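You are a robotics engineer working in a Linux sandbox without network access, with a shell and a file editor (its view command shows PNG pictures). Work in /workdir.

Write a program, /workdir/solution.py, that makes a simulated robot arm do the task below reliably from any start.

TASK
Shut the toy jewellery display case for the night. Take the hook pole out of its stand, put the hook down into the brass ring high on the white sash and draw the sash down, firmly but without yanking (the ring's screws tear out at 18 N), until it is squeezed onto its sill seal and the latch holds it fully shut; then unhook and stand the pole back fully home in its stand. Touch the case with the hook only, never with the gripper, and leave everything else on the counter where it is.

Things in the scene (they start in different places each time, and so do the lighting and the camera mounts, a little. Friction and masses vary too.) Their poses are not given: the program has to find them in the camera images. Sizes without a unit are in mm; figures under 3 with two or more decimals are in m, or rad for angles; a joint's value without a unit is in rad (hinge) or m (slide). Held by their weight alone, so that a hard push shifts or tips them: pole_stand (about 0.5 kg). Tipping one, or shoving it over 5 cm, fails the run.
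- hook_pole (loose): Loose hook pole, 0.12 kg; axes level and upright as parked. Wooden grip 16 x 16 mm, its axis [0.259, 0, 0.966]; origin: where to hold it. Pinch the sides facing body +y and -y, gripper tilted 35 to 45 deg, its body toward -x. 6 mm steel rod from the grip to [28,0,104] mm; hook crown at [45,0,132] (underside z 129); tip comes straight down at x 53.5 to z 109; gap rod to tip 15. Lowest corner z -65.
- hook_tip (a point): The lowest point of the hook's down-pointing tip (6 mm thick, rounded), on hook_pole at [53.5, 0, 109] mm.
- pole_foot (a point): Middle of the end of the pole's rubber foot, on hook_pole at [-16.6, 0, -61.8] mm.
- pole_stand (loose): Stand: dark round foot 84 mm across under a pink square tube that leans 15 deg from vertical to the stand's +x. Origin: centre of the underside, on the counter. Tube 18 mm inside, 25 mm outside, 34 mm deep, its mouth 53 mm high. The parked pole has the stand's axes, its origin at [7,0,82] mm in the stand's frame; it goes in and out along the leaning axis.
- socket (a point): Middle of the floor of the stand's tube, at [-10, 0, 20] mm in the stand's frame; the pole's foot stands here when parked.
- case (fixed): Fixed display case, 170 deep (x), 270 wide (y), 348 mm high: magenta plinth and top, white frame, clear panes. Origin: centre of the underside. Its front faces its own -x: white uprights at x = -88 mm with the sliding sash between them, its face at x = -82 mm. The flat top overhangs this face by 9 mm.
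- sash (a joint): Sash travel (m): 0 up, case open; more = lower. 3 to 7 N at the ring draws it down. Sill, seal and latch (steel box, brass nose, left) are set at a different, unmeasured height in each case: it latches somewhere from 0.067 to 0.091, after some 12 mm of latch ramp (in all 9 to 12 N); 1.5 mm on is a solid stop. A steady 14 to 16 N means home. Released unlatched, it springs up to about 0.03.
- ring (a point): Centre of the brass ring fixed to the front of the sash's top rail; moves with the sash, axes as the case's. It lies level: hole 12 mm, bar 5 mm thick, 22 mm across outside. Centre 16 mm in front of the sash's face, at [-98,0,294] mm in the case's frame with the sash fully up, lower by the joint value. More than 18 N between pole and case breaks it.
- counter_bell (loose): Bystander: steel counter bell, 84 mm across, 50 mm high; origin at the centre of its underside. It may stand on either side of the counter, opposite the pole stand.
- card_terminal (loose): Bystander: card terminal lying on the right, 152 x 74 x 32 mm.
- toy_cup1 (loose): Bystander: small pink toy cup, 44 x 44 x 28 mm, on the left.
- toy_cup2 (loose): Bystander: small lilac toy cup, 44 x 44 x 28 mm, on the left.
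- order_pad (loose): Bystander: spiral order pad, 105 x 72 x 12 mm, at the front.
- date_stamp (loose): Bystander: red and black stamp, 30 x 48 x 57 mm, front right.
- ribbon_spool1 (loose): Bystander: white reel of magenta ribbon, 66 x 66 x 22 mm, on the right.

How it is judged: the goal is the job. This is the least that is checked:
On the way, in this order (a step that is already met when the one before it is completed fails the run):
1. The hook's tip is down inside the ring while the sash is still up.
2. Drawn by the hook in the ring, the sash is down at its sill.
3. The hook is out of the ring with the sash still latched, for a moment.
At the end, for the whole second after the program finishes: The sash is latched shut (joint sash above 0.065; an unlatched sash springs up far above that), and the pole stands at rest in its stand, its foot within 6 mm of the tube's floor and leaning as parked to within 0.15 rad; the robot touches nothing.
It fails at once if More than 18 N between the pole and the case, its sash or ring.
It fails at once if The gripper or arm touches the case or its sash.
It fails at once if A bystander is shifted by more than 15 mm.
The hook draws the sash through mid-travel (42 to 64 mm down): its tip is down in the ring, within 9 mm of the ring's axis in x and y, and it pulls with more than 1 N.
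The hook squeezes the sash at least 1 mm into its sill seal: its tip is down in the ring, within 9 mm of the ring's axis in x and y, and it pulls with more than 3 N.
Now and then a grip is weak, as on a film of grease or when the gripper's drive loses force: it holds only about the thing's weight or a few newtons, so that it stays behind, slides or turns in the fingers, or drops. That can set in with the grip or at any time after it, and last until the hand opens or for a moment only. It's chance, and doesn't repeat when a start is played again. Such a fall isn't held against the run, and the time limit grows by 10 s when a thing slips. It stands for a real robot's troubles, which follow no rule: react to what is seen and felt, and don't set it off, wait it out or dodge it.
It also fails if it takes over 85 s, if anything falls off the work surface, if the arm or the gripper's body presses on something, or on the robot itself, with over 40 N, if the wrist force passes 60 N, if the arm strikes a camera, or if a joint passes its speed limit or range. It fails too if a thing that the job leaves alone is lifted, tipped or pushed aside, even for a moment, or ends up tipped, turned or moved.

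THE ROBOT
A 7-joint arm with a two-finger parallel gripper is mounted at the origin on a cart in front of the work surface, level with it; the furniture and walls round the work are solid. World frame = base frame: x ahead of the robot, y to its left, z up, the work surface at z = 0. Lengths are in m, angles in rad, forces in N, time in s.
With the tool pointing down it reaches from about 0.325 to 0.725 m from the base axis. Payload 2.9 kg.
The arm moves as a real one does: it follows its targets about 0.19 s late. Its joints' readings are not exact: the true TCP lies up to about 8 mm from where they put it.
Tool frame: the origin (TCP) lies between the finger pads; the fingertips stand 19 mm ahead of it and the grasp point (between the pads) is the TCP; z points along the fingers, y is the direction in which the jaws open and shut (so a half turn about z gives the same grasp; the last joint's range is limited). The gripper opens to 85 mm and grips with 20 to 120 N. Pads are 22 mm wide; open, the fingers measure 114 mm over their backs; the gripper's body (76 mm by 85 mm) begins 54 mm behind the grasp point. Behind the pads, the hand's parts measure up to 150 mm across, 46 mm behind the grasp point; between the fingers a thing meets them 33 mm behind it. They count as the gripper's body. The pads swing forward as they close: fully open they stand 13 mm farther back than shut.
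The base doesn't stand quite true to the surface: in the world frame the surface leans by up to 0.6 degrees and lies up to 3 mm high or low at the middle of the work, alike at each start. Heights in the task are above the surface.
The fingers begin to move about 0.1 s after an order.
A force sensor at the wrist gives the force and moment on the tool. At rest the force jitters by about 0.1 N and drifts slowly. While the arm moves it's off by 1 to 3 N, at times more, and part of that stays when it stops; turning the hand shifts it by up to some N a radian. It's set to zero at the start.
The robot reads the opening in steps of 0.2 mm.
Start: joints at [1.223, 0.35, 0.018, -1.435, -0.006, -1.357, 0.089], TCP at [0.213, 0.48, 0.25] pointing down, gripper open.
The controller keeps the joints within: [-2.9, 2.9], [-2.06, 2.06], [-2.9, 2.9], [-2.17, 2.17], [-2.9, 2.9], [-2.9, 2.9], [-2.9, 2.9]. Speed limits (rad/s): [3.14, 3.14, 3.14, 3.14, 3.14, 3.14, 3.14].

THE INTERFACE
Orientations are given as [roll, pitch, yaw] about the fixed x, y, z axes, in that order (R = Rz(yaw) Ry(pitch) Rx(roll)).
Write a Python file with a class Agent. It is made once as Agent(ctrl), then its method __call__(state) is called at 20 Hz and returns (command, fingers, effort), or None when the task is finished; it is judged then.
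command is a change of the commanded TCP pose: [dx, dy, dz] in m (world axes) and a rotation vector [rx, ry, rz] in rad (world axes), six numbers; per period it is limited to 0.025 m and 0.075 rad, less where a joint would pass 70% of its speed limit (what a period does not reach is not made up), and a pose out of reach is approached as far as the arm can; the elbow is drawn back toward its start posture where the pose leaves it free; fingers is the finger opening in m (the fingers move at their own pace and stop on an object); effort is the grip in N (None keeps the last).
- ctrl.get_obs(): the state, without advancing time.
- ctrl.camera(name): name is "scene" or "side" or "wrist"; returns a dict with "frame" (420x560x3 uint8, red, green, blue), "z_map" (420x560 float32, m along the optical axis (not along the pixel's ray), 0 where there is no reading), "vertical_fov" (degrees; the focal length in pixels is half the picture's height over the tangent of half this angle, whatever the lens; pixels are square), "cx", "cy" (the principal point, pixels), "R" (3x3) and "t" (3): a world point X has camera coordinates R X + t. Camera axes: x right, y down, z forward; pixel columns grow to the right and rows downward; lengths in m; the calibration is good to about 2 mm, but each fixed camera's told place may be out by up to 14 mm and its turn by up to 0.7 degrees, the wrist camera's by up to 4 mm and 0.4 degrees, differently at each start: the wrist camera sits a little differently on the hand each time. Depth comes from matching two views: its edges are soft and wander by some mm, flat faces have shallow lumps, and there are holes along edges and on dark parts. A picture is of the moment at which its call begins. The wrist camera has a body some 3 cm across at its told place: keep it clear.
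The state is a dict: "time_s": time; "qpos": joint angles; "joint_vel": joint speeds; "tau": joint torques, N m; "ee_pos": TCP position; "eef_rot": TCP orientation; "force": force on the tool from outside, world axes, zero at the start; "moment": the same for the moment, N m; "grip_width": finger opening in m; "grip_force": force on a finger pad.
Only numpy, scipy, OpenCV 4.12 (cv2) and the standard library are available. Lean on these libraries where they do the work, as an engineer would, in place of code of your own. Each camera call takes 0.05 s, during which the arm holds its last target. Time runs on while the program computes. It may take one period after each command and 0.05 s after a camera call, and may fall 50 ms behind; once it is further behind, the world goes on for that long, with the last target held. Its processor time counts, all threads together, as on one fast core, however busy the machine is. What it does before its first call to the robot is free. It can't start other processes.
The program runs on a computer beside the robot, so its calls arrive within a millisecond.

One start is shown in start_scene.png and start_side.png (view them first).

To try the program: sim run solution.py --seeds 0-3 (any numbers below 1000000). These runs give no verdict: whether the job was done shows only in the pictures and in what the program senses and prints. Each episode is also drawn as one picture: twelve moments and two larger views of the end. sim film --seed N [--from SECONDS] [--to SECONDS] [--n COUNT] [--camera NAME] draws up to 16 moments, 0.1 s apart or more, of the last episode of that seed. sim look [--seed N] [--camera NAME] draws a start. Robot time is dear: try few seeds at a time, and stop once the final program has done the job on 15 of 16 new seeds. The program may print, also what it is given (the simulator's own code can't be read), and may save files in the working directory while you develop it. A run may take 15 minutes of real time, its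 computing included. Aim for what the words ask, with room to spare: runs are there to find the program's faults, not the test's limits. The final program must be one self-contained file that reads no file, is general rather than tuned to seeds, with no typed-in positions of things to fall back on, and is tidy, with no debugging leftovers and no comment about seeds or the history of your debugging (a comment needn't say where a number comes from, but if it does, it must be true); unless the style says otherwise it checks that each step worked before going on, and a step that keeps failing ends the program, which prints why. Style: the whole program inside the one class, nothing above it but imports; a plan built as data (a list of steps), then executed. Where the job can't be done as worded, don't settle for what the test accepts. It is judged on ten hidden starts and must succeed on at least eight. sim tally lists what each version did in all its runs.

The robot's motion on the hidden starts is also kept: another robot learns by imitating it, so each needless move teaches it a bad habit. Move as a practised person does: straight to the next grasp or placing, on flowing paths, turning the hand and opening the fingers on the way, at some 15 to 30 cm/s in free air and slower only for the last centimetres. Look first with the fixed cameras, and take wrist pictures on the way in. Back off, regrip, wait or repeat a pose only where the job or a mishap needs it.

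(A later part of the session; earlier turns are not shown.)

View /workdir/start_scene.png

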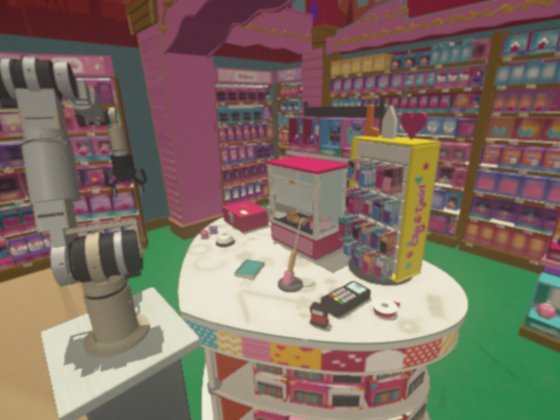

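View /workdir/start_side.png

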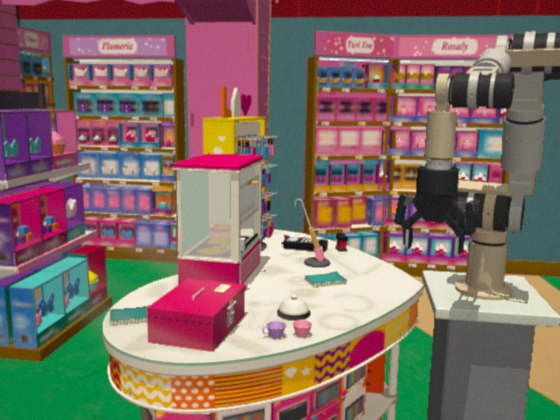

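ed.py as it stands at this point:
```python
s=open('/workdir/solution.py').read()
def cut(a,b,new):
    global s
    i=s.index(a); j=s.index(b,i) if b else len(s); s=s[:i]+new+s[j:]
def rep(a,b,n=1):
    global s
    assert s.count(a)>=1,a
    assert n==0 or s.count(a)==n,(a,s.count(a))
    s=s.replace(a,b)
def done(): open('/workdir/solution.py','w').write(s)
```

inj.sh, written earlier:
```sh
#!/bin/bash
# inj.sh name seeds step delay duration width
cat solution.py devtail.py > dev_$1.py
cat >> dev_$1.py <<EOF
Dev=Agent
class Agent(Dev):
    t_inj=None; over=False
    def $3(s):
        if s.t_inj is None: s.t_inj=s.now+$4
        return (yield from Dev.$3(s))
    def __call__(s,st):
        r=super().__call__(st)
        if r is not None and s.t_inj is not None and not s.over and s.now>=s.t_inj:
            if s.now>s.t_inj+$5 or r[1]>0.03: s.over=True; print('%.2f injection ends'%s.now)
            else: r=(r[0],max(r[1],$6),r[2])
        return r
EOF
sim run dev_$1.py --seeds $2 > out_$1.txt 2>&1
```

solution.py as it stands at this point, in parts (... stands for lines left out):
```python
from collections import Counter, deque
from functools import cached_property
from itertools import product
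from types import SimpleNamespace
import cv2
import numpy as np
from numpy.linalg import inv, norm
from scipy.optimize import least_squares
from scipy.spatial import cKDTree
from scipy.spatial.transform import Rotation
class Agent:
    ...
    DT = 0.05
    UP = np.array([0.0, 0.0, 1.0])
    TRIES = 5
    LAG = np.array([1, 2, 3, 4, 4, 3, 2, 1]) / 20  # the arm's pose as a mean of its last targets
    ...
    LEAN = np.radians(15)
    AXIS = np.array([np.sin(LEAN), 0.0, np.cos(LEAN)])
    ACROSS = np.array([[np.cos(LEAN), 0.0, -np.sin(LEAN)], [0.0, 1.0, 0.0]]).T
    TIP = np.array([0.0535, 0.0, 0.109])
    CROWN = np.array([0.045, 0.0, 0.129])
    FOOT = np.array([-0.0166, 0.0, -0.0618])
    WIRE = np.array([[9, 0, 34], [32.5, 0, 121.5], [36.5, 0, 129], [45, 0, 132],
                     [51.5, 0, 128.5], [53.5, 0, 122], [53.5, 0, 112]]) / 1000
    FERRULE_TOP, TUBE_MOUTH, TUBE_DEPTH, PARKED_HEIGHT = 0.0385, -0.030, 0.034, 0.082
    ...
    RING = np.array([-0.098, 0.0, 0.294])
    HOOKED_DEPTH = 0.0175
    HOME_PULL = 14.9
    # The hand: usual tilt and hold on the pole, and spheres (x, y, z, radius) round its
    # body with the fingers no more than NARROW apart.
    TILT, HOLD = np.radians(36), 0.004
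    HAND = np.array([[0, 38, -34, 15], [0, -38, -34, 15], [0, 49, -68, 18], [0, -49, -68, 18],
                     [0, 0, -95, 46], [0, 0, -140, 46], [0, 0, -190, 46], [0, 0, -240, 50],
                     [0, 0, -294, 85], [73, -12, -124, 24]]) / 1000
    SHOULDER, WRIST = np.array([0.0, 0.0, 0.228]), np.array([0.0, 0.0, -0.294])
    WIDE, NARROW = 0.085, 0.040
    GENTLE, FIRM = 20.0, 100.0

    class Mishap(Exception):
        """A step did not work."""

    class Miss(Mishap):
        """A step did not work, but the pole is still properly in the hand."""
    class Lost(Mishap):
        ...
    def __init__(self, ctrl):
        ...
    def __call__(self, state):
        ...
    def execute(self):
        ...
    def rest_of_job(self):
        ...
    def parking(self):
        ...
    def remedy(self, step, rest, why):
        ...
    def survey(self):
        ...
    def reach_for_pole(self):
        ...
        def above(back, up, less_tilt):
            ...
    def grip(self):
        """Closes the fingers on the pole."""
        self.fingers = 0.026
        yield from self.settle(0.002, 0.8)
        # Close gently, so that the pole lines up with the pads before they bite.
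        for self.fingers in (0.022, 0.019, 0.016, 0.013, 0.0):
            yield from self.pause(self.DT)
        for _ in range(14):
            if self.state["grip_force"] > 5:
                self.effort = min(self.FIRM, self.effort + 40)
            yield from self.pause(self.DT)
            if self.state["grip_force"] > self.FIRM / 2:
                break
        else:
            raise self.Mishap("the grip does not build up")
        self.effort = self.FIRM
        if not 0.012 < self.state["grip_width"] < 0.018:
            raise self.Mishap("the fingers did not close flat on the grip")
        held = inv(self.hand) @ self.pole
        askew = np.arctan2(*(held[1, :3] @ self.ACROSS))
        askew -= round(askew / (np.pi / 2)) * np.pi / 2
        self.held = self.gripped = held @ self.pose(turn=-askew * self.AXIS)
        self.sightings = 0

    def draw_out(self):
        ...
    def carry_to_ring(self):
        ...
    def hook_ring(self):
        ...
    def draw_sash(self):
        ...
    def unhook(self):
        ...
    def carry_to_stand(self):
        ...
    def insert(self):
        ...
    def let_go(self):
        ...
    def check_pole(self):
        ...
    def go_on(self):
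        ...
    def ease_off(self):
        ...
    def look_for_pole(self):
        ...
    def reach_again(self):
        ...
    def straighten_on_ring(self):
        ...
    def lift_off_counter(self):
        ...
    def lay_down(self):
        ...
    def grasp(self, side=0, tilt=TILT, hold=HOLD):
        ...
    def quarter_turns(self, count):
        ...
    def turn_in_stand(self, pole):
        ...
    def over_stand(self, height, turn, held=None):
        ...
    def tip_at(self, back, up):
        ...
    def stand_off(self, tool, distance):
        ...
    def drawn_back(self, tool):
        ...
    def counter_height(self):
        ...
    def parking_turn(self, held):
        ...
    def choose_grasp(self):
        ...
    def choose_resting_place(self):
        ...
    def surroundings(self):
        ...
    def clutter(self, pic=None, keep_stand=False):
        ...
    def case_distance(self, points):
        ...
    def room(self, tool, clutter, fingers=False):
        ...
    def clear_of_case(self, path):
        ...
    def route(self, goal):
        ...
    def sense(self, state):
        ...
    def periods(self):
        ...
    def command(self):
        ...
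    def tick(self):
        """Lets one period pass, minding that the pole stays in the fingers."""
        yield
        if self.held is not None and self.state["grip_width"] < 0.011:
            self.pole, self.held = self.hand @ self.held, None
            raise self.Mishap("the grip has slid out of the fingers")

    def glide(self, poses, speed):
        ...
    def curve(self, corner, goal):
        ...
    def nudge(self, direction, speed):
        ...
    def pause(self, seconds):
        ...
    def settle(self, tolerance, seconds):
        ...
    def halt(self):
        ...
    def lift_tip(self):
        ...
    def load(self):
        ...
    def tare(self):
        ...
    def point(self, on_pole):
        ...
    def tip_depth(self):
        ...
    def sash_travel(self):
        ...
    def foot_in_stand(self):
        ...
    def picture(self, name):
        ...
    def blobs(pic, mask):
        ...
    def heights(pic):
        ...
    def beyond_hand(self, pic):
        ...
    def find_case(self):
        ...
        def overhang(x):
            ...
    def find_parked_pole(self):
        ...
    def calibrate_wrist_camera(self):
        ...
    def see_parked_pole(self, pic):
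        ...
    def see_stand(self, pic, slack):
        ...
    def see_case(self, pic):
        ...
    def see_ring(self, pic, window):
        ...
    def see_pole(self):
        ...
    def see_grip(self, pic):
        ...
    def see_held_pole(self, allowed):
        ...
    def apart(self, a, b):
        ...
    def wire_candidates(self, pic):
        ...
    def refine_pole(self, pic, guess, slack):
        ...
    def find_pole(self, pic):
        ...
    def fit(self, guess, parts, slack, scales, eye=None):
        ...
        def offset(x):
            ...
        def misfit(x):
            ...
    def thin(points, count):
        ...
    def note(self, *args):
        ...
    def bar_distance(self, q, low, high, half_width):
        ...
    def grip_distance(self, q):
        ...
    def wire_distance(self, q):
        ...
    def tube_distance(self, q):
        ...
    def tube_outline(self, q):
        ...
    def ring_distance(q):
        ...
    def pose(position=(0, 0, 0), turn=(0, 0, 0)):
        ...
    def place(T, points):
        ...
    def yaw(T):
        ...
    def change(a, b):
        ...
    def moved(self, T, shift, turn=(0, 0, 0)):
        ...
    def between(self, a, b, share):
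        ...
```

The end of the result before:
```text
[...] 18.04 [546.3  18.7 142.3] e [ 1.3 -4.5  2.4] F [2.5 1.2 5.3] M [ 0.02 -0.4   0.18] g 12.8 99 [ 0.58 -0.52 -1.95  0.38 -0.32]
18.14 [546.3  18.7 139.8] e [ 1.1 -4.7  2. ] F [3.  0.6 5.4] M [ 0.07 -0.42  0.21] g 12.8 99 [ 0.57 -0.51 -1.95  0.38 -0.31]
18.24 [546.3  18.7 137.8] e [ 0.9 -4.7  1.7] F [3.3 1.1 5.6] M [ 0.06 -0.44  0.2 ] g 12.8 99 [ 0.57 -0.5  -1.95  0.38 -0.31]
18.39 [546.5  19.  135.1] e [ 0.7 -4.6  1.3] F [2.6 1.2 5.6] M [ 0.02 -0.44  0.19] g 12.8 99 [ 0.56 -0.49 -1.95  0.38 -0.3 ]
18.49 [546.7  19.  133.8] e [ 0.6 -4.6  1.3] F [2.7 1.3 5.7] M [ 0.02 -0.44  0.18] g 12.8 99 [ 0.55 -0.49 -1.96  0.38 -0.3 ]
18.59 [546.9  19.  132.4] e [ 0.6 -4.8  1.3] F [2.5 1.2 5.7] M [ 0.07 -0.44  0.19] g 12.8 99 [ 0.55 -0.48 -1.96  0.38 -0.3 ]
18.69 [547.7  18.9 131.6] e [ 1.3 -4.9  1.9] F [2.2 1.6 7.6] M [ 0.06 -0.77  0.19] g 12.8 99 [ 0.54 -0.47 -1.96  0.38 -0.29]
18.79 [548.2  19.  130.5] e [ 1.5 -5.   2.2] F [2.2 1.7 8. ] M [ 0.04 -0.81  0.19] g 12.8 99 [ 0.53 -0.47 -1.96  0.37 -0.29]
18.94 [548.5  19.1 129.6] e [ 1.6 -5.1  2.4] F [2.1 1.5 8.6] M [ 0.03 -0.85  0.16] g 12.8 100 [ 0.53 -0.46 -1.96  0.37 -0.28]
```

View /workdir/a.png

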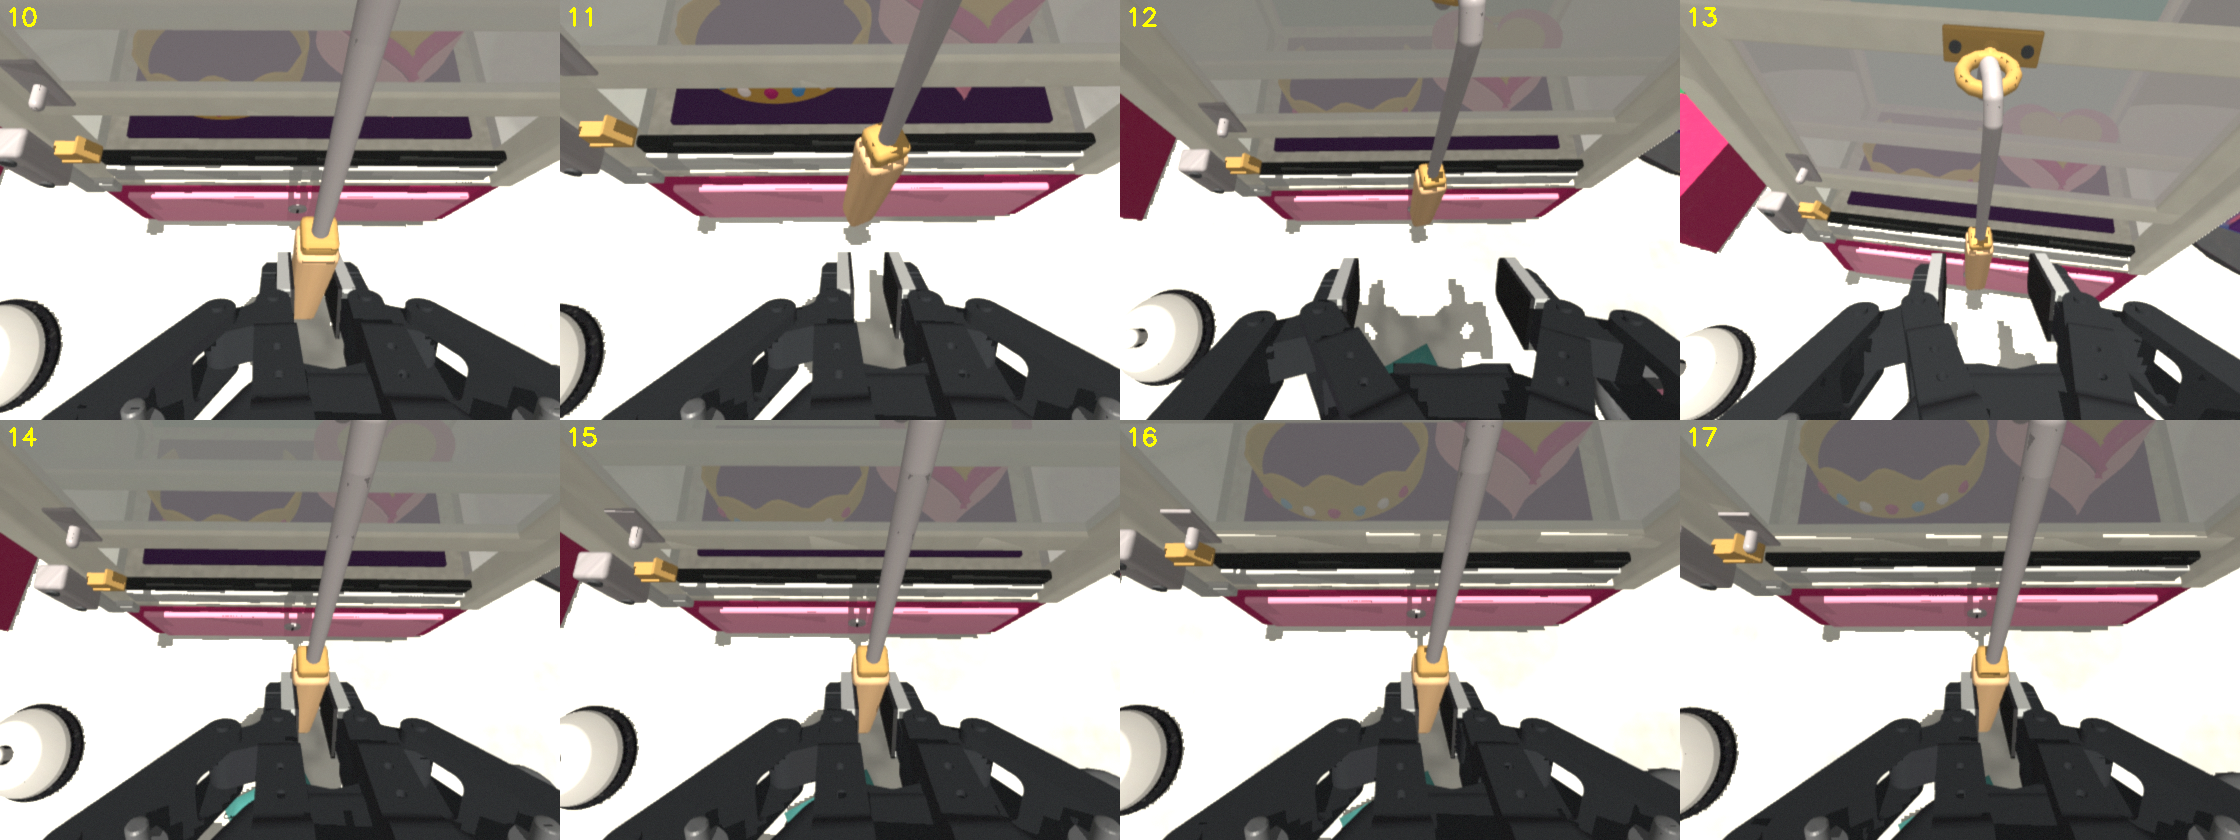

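```bash
cd /workdir && cat > e2.py <<'EOF'
from ed import *
rep('''    WIDE, NARROW = 0.085, 0.040
''','''    WIDE, NARROW, EMPTY = 0.085, 0.040, 0.010
''')
rep('if not 0.012 < self.state["grip_width"] < 0.018:','if not self.EMPTY < self.state["grip_width"] < 0.018:')
rep('self.state["grip_width"] < 0.011:','self.state["grip_width"] < self.EMPTY:')
done()
EOF
python3 e2.py; (./inj.sh e 9 carry_to_ring 0.1 99 0.0161 &  ./inj.sh d 8 carry_to_stand 0.6 99 0.0165 & wait); cut -c1-160 out_e.txt; cut -c1-160 out_d.txt
```

```text
seed 9: ran (84.83 s, 3.32 s of it while the program computed)
  peaks (forces smoothed over 0.04 s; joint_speed as a share of its limit): {'wrist_N': 33.96, 'joint_speed': 0.56}
  printed:
    0.25 case [731.5  31.6   0. ] [0.  0.  3.7] 0 pic 2 cpu 11
    0.25 pole [472.4 267.7  82. ] [0. 0. 0.] 0 pic 2 cpu 11
    1.70 rough [473.5 267.6  87.5] [ -0.8   4.4 -11.7] 0.95 pic 3 cpu 51
    2.10 stand [469.  269.3  84.5] [  0.    0.  -13.1] [  0.87 519.   118.  ] pic 4 cpu 39
    2.10 parked [473.6 267.4  87.1] [ -0.1   4.5 -13.2] 0.97 pic 4 cpu 67
    3.85 held [ 0.3 -0.5 -1. ] [-0.1 -0.1 -0.1] [0.99 0.75 1.  ] pic 5 cpu 23
    4.7 s, carry_to_ring: the pole has dropped out of the hand
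    4.65 injection ends
    5.75 case [744.5  32.5   0. ] [0.  0.  4.9] 0.97 pic 7 cpu 15
    6.46 case [744.9  32.5   0. ] [0. 0. 5.] 0.98 pic 8 cpu 16
    6.46 search [628.  163.4  14.2] [89.4  0.7 86.4] 0.5 pic 8 cpu 103
    6.46 found on counter [627.8 161.3  14. ] [90.3 -0.4 87.6] 0 pic 8 cpu 139
    6.46 foot [138.  -97.1  -8.5] [0. 0. 0.] 0 pic 8 cpu 139
    8.67 case [744.8  32.5   0. ] [0. 0. 5.] 1.0 pic 9 cpu 23
    8.67 search [628.8 159.3  14.2] [89.6 -0.3 88.5] 0.52 pic 9 cpu 103
    11.03 held [40.  -0.8 -4.1] [82.5 -1.7 75.2] [0.98 4.02 1.  ] pic 10 cpu 27
    17.18 case [744.6  32.5   0. ] [0.  0.  5.1] 0.9 pic 11 cpu 35
    19.38 search [589.2 130.2  13.3] [-89.4   1.5  -4.5] 0.54 pic 12 cpu 79
    19.38 found on counter [588.9 128.7  13.4] [-89.2   2.6  -4.8] 0 pic 12 cpu 127
    19.38 foot [ 157.6 -173.5   -9.5] [0. 0. 0.] 0 pic 12 cpu 127
    22.32 search [587.4 125.8  14. ] [-89.9  -1.1  -5.8] 0.55 pic 13 cpu 143
    24.3 s, lift_off_counter: bumped into something
    24.6 s, let_go: bumped into something
    25.62 case [745.3  32.5   0. ] [0.  0.  4.8] 1.0 pic 14 cpu 11
    25.62 search [589.1 125.1  14. ] [-89.5   2.5  -6. ] 0.53 pic 14 cpu 99
    25.62 found on counter [589.1 124.7  14. ] [-88.6   6.   -6. ] 0 pic 14 cpu 143
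    25.62 foot [ 157.3 -177.1   -8.5] [0. 0. 0.] 0 pic 14 cpu 143
    26.80 case [745.3  32.5   0. ] [0.  0.  4.8] 1.0 pic 15 cpu 11
    26.80 search [590.3 128.1  14.1] [-89.3   1.7  -5.3] 0.56 pic 15 cpu 95
    28.80 held [39.8 -0.1 -6.8] [-84.7  -3.6 -75.4] [0.98 1.08 1.  ] pic 16 cpu 23
    33.87 case [744.8  32.5   0. ] [0.  0.  4.8] 0.97 pic 17 cpu 15
    36.07 case [745.2  32.5   0. ] [0. 0. 5.] 0.99 pic 18 cpu 15
    36.07 search [510.8  49.9  12.1] [ 88.9   3.9 154.7] 0.55 pic 18 cpu 103
    36.07 found on counter [510.5  49.3  12.2] [ 89.1   2.4 154.8] 0 pic 18 cpu 143
    36.07 foot [ 110.  -268.9  -10.8] [0. 0. 0.] 0 pic 18 cpu 143
    39.64 case [744.7  32.5   0. ] [0.  0.  4.6] 1.0 pic 19 cpu 23
    39.64 search [511.2  50.1  11.4] [ 89.4   0.3 155.8] 0.5 pic 19 cpu 147
    41.52 search [511.5  49.7  11.2] [8.930e+01 1.000e-01 1.558e+02] 0.7 pic 20 cpu 67
    43.1 s, lift_off_counter: the grip has slid out of the fingers
    44.11 case [744.5  32.5   0. ] [0.  0.  4.8] 0.99 pic 21 cpu 11
    44.11 search [510.2  50.8  11.1] [ 89.3  -0.  155.8] 0.81 pic 21 cpu 67
    44.11 found on counter [509.9  49.5  11.1] [ 89.3   0.2 155.4] 0 pic 21 cpu 87
    44.11 foot [ 110.  -268.8  -12.3] [0. 0. 0.] 0 pic 21 cpu 87
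    45.76 search [509.5  50.1  11.1] [ 8.950e+01 -1.000e-01  1.552e+02] 0.6 pic 22 cpu 75
    47.2 s, lift_off_counter: the grip has slid out of the fingers
    48.25 case [744.5  32.5   0. ] [0. 0. 5.] 0.99 pic 23 cpu 15
    48.25 search [511.7  49.5  11.2] [ 89.1   1.1 157.1] 0.83 pic 23 cpu 83
    48.25 found on counter [510.4  49.3  11.1] [ 89.2   0.9 156.1] 0 pic 23 cpu 99
    48.25 foot [ 111.3 -268.8  -12.2] [0. 0. 0.] 0 pic 23 cpu 103
    49.94 search [510.4  49.1  11.4] [ 89.1   1.1 156.2] 0.42 pic 24 cpu 83
    51.68 held [ 13.    0.2 -23.8] [ 15.  -12.6  76.5] [0.97 4.3  1.  ] pic 25 cpu 62
    57.03 stand [466.7 270.2  84.5] [  0.    0.  -12.5] [  0.87 166.    27.  ] pic 28 cpu 43
    57.83 foot [-0.3  0.7  0.1] [0. 0. 0.] 0 pic 29 cpu 99
    57.88 foot [-0.   0.4  0. ] [0. 0. 0.] 0 pic 29 cpu 102
    57.93 foot [ 0.3  0.  -0.1] [0. 0. 0.] 0 pic 29 cpu 108
    59.18 touch 0.0027
    60.23 case [743.4  32.4   0. ] [0.  0.  4.9] 0.91 pic 30 cpu 15
    60.23 search [471.9 268.9  86.2] [ 0.5  4.8 -9.9] 0.83 pic 30 cpu 103
    60.23 found on stand [471.8 268.9  85.9] [  0.3   4.2 -11.9] 0 pic 30 cpu 131
    60.23 foot [0.9 0.2 2.8] [0. 0. 0.] 0 pic 30 cpu 131
    63.41 case [743.7  32.4   0. ] [0.  0.  4.8] 0.99 pic 31 cpu 19
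    63.41 search [471.6 268.6  87.1] [ 1.1  4.3 -9. ] 0.76 pic 31 cpu 126
    63.41 stand [466.6 270.1  84.4] [  0.    0.  -12.6] [  0.83 556.   124.  ] pic 31 cpu 198
    65.41 held [ 1.2 -0.   0.7] [ 0.1  0.1 -1.1] [0.99 2.17 1.  ] pic 32 cpu 26
    66.81 ring [645.7  20.7 294.3] [0.  0.  3.7] [  1. 216.] pic 34 cpu 43
    67.26 ring [645.6  20.3 295. ] [0.  0.  3.7] [  1. 227.] pic 35 cpu 47
    68.01 held [ 0.8 -0.3 -5. ] [-0.2  2.6 -0.6] [1.   9.88 1.  ] pic 36 cpu 91
    68.46 bearing -0.0030
    68.51 held [ 0.8 -0.3 -5. ] [-0.3  2.3 -0.8] [0.98 9.44 2.  ] pic 37 cpu 43
    69.1 s, hook_ring: the tip did not go into the ring
    69.51 held [ 0.9 -0.4 -4.9] [-0.4  2.4 -0.9] [1.   9.48 3.  ] pic 38 cpu 35
    69.61 held [ 0.8 -0.2 -4.9] [-0.3  2.5 -0.9] [0.98 9.56 4.  ] pic 39 cpu 39
    69.61 ring [645.8  20.2 295.2] [0.  0.  3.7] [  1. 233.] pic 39 cpu 55
    70.01 held [ 0.8 -0.3 -4.9] [-0.3  2.5 -0.9] [0.99 9.55 5.  ] pic 40 cpu 39
    70.01 ring [645.7  20.1 295.1] [0.  0.  3.7] [  1. 187.] pic 40 cpu 47
    70.76 held [ 0.8 -0.3 -4.9] [-0.3  2.5 -0.9] [0.99 9.56 6.  ] pic 41 cpu 26
    71.41 tip [-0.   0.1 -0.5] [0. 0. 0.] 0 pic 41 cpu 70
    72.11 bearing 0.0156
    72.71 held [ 0.8 -0.3 -4.9] [-0.3  2.5 -0.7] [1.   9.56 7.  ] pic 42 cpu 29
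    73.26 held [ 0.8 -0.3 -4.9] [-0.3  2.5 -0.7] [1.   9.55 8.  ] pic 43 cpu 27
    73.81 held [ 0.9 -0.4 -4.8] [-0.3  2.4 -0.6] [0.99 9.45 9.  ] pic 44 cpu 43
    74.36 held [ 0.9 -0.4 -4.8] [-0.3  2.4 -0.6] [ 1.    9.34 10.  ] pic 45 cpu 43
    74.91 held [ 0.9 -0.3 -4.8] [-0.3  2.4 -0.7] [ 0.98  9.33 11.  ] pic 46 cpu 27
    75.46 held [ 0.9 -0.3 -4.8] [-0.3  2.3 -0.6] [ 0.99  9.26 12.  ] pic 47 cpu 35
    76.51 home 0.0696 pull 14.2
    77.86 held [ 0.9 -0.4 -4.8] [-0.3  2.4 -0.6] [ 1.    9.28 13.  ] pic 48 cpu 27
    78.56 held [ 0.9 -0.4 -4.8] [-0.3  2.4 -0.6] [ 1.    9.32 14.  ] pic 49 cpu 43
    79.46 held [ 0.9 -0.4 -4.8] [-0.3  2.4 -0.5] [ 1.    9.35 15.  ] pic 50 cpu 23
    79.76 held [ 0.9 -0.4 -4.8] [-0.4  2.4 -0.5] [ 0.98  9.37 16.  ] pic 51 cpu 23
    80.06 held [ 0.9 -0.4 -4.8] [-0.4  2.4 -0.5] [ 0.99  9.4  17.  ] pic 52 cpu 27
    81.06 foot [ 0.3  0.1 -0.1] [0. 0. 0.] 0 pic 52 cpu 101
    81.11 foot [ 0.2  0.1 -0.1] [0. 0. 0.] 0 pic 52 cpu 103
    82.31 touch 0.0019
    83.36 case [743.5  26.5   0. ] [0. 0. 5.] 0.9 pic 53 cpu 15
    83.36 search [470.2 268.5  84.6] [  0.6   4.5 -12.2] 0.8 pic 53 cpu 127
    83.36 found on stand [470.3 268.6  84.6] [  0.7   4.5 -12.3] 0 pic 53 cpu 143
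    83.36 foot [-0.5 -0.1  2.3] [0. 0. 0.] 0 pic 53 cpu 143
    The sash is latched and the pole is back in its stand.
    weak drive 4.2 67.61 10
    saved 356266
seed 9 drawn, picture: /workdir/pics/film_38_9.png
1 run
seed 8: ran (59.73 s, 2.33 s of it while the program computed)
  peaks (forces smoothed over 0.04 s; joint_speed as a share of its limit): {'wrist_N': 14.35, 'joint_speed': 0.53}
  printed:
    0.20 case [708.3  82.2   0. ] [0.  0.  4.4] 0 pic 2 cpu 7
    0.20 pole [476.7 259.   82. ] [0. 0. 0.] 0 pic 2 cpu 7
    1.65 rough [477.  270.3  86.9] [-0.7  4.6 -9.8] 0.98 pic 3 cpu 75
    2.05 parked [477.7 271.9  85.8] [ 0.1  4.6 -7.8] 0.99 pic 4 cpu 83
    3.90 held [  1.5   0.4 -24.7] [0.9 2.8 1.1] [ 0.97 28.08  1.  ] pic 5 cpu 67
    3.9 s, draw_out: the pole has slipped 28 mm in the fingers
    4.95 case [715.2  82.8   0. ] [0.  0.  4.8] 0.87 pic 6 cpu 15
    4.95 search [477.2 271.9  85.6] [-0.1  4.6 -9.5] 0.69 pic 6 cpu 75
    4.95 found on stand [477.2 271.9  85.6] [-0.2  4.6 -9.5] 0 pic 6 cpu 95
    4.95 foot [2.1 0.6 0.1] [0. 0. 0.] 0 pic 6 cpu 95
    5.61 case [715.4  82.8   0. ] [0.  0.  4.7] 0.93 pic 7 cpu 15
    5.61 search [477.3 271.3  85.9] [ -0.9   4.6 -10.7] 0.76 pic 7 cpu 91
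    7.63 held [ 1.4 -0.4 -1. ] [-0.  -0.4  0.7] [0.98 2.   1.  ] pic 8 cpu 43
    8.38 held [ 1.2 -0.6 -3.3] [0.  2.1 0.9] [1.   7.53 1.  ] pic 9 cpu 95
    8.88 held [ 1.2 -0.5 -3.1] [0.1 2.2 0.9] [0.98 7.44 2.  ] pic 10 cpu 35
    8.88 ring [617.4  82.9 293.1] [0.  0.  4.4] [  1. 203.] pic 10 cpu 51
    9.28 held [ 1.2 -0.6 -3. ] [0.  2.2 0.8] [0.99 7.38 3.  ] pic 11 cpu 47
    9.28 ring [618.   82.6 293.9] [0.  0.  4.4] [  1. 192.] pic 11 cpu 59
    10.03 held [ 1.3 -0.3 -3. ] [0.2 2.1 0.7] [0.98 7.34 4.  ] pic 12 cpu 31
    10.48 tip [-0.3  1.4  0.3] [ 0.4  0.  -0.2] 0 pic 12 cpu 67
    11.18 bearing 0.0148
    11.78 held [ 1.3 -0.3 -3. ] [0.2 2.2 0.8] [1.   7.37 5.  ] pic 13 cpu 27
    12.33 held [ 1.3 -0.3 -2.9] [0.2 2.1 0.8] [0.99 7.31 6.  ] pic 14 cpu 31
    12.88 held [ 1.3 -0.3 -2.9] [0.1 2.1 0.7] [0.99 7.25 7.  ] pic 15 cpu 39
    13.43 held [ 1.3 -0.3 -2.9] [0.2 2.1 0.7] [1.   7.15 8.  ] pic 16 cpu 63
    13.98 held [ 1.3 -0.3 -2.9] [0.1 2.  0.7] [1.   7.03 9.  ] pic 17 cpu 39
    14.53 held [ 1.3 -0.3 -2.9] [0.1 2.  0.7] [ 0.99  7.02 10.  ] pic 18 cpu 35
    15.68 home 0.0777 pull 15.0
    17.48 held [ 1.3 -0.4 -2.9] [0.1 2.  0.7] [ 1.    7.02 13.  ] pic 21 cpu 27
    18.28 search [609.6 244.8  10.5] [-92.5  -3.1 -67.3] 0.76 pic 22 cpu 111
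    18.3 s, insert: the pole has dropped out of the hand
    18.28 injection ends
    19.42 case [714.3  90.1   0. ] [0.  0.  4.9] 0.83 pic 23 cpu 19
    19.42 search [611.  246.7   9.7] [-89.9   0.4 -69.8] 0.71 pic 23 cpu 95
    19.42 found on counter [609.2 246.5   9.7] [-90.   -0.1 -69.7] 0 pic 23 cpu 119
    19.42 foot [ 95.  -21.9 -16.2] [0. 0. 0.] 0 pic 23 cpu 119
    22.7 s, lift_off_counter: bumped into something
    25.13 case [715.3  90.1   0. ] [0.  0.  4.8] 0.94 pic 26 cpu 11
    25.13 search [612.3 246.2  13.4] [-92.3 -10.1 -69.7] 0.58 pic 26 cpu 100
    25.13 found on counter [611.4 245.4  13.4] [-90.2  -1.1 -69.2] 0 pic 26 cpu 143
    25.13 foot [ 97.5 -23.3 -12.5] [0. 0. 0.] 0 pic 26 cpu 143
    28.5 s, lift_off_counter: bumped into something
    29.57 search [613.8 244.7  13.5] [-89.7  -0.5 -68.4] 0.48 pic 28 cpu 63
    29.57 found on counter [611.9 244.4  13.5] [-90.   -1.7 -68.4] 0 pic 28 cpu 103
    29.57 foot [ 98.3 -24.9 -12.8] [0. 0. 0.] 0 pic 28 cpu 103
    32.64 held [49.   0.9  5.1] [-69.7  -5.8 -75.9] [0.99 1.26 1.  ] pic 30 cpu 23
    38.99 case [718.1  90.4   0. ] [0. 0. 5.] 1.0 pic 31 cpu 26
    42.44 case [717.3  90.3   0. ] [0.  0.  4.8] 1.0 pic 33 cpu 22
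    42.44 search [527.2  12.4  13.6] [ -87.3   11.  -165.5] 0.54 pic 33 cpu 190
    42.44 found on counter [527.4  18.1  13.8] [ -88.2    6.2 -165.7] 0 pic 33 cpu 258
    42.44 foot [ 100.  -181.3  -12.2] [0. 0. 0.] 0 pic 33 cpu 258
    46.03 case [718.5  90.4   0. ] [0. 0. 5.] 1.0 pic 34 cpu 23
    46.03 search [530.5  13.1  13.7] [ -89.9   -0.5 -165.7] 0.63 pic 34 cpu 139
    48.23 held [  6.2   0.4 -32.1] [-15.4 -14.4 -85.6] [0.97 1.   1.  ] pic 35 cpu 43
    54.18 touch 0.0363
    54.2 s, insert: the foot caught on the tube
    55.88 foot [-1.   1.3  0.3] [0. 0. 0.] 0 pic 42 cpu 112
    55.93 foot [-1.   1.3  0.3] [0. 0. 0.] 0 pic 42 cpu 115
    57.13 touch 0.0026
    58.18 search [479.7 267.4  87.1] [ -0.4   4.9 -11.8] 0.82 pic 43 cpu 75
    58.18 found on stand [480.2 267.2  86.4] [ -0.8   3.6 -10.9] 0 pic 43 cpu 95
    58.18 foot [0.9 1.2 3.3] [0. 0. 0.] 0 pic 43 cpu 95
    The sash is latched and the pole is back in its stand.
    weak drive 3.5 18.18 33
    saved 124f76
seed 8 drawn, picture: /workdir/pics/film_37_8.png
1 run
```

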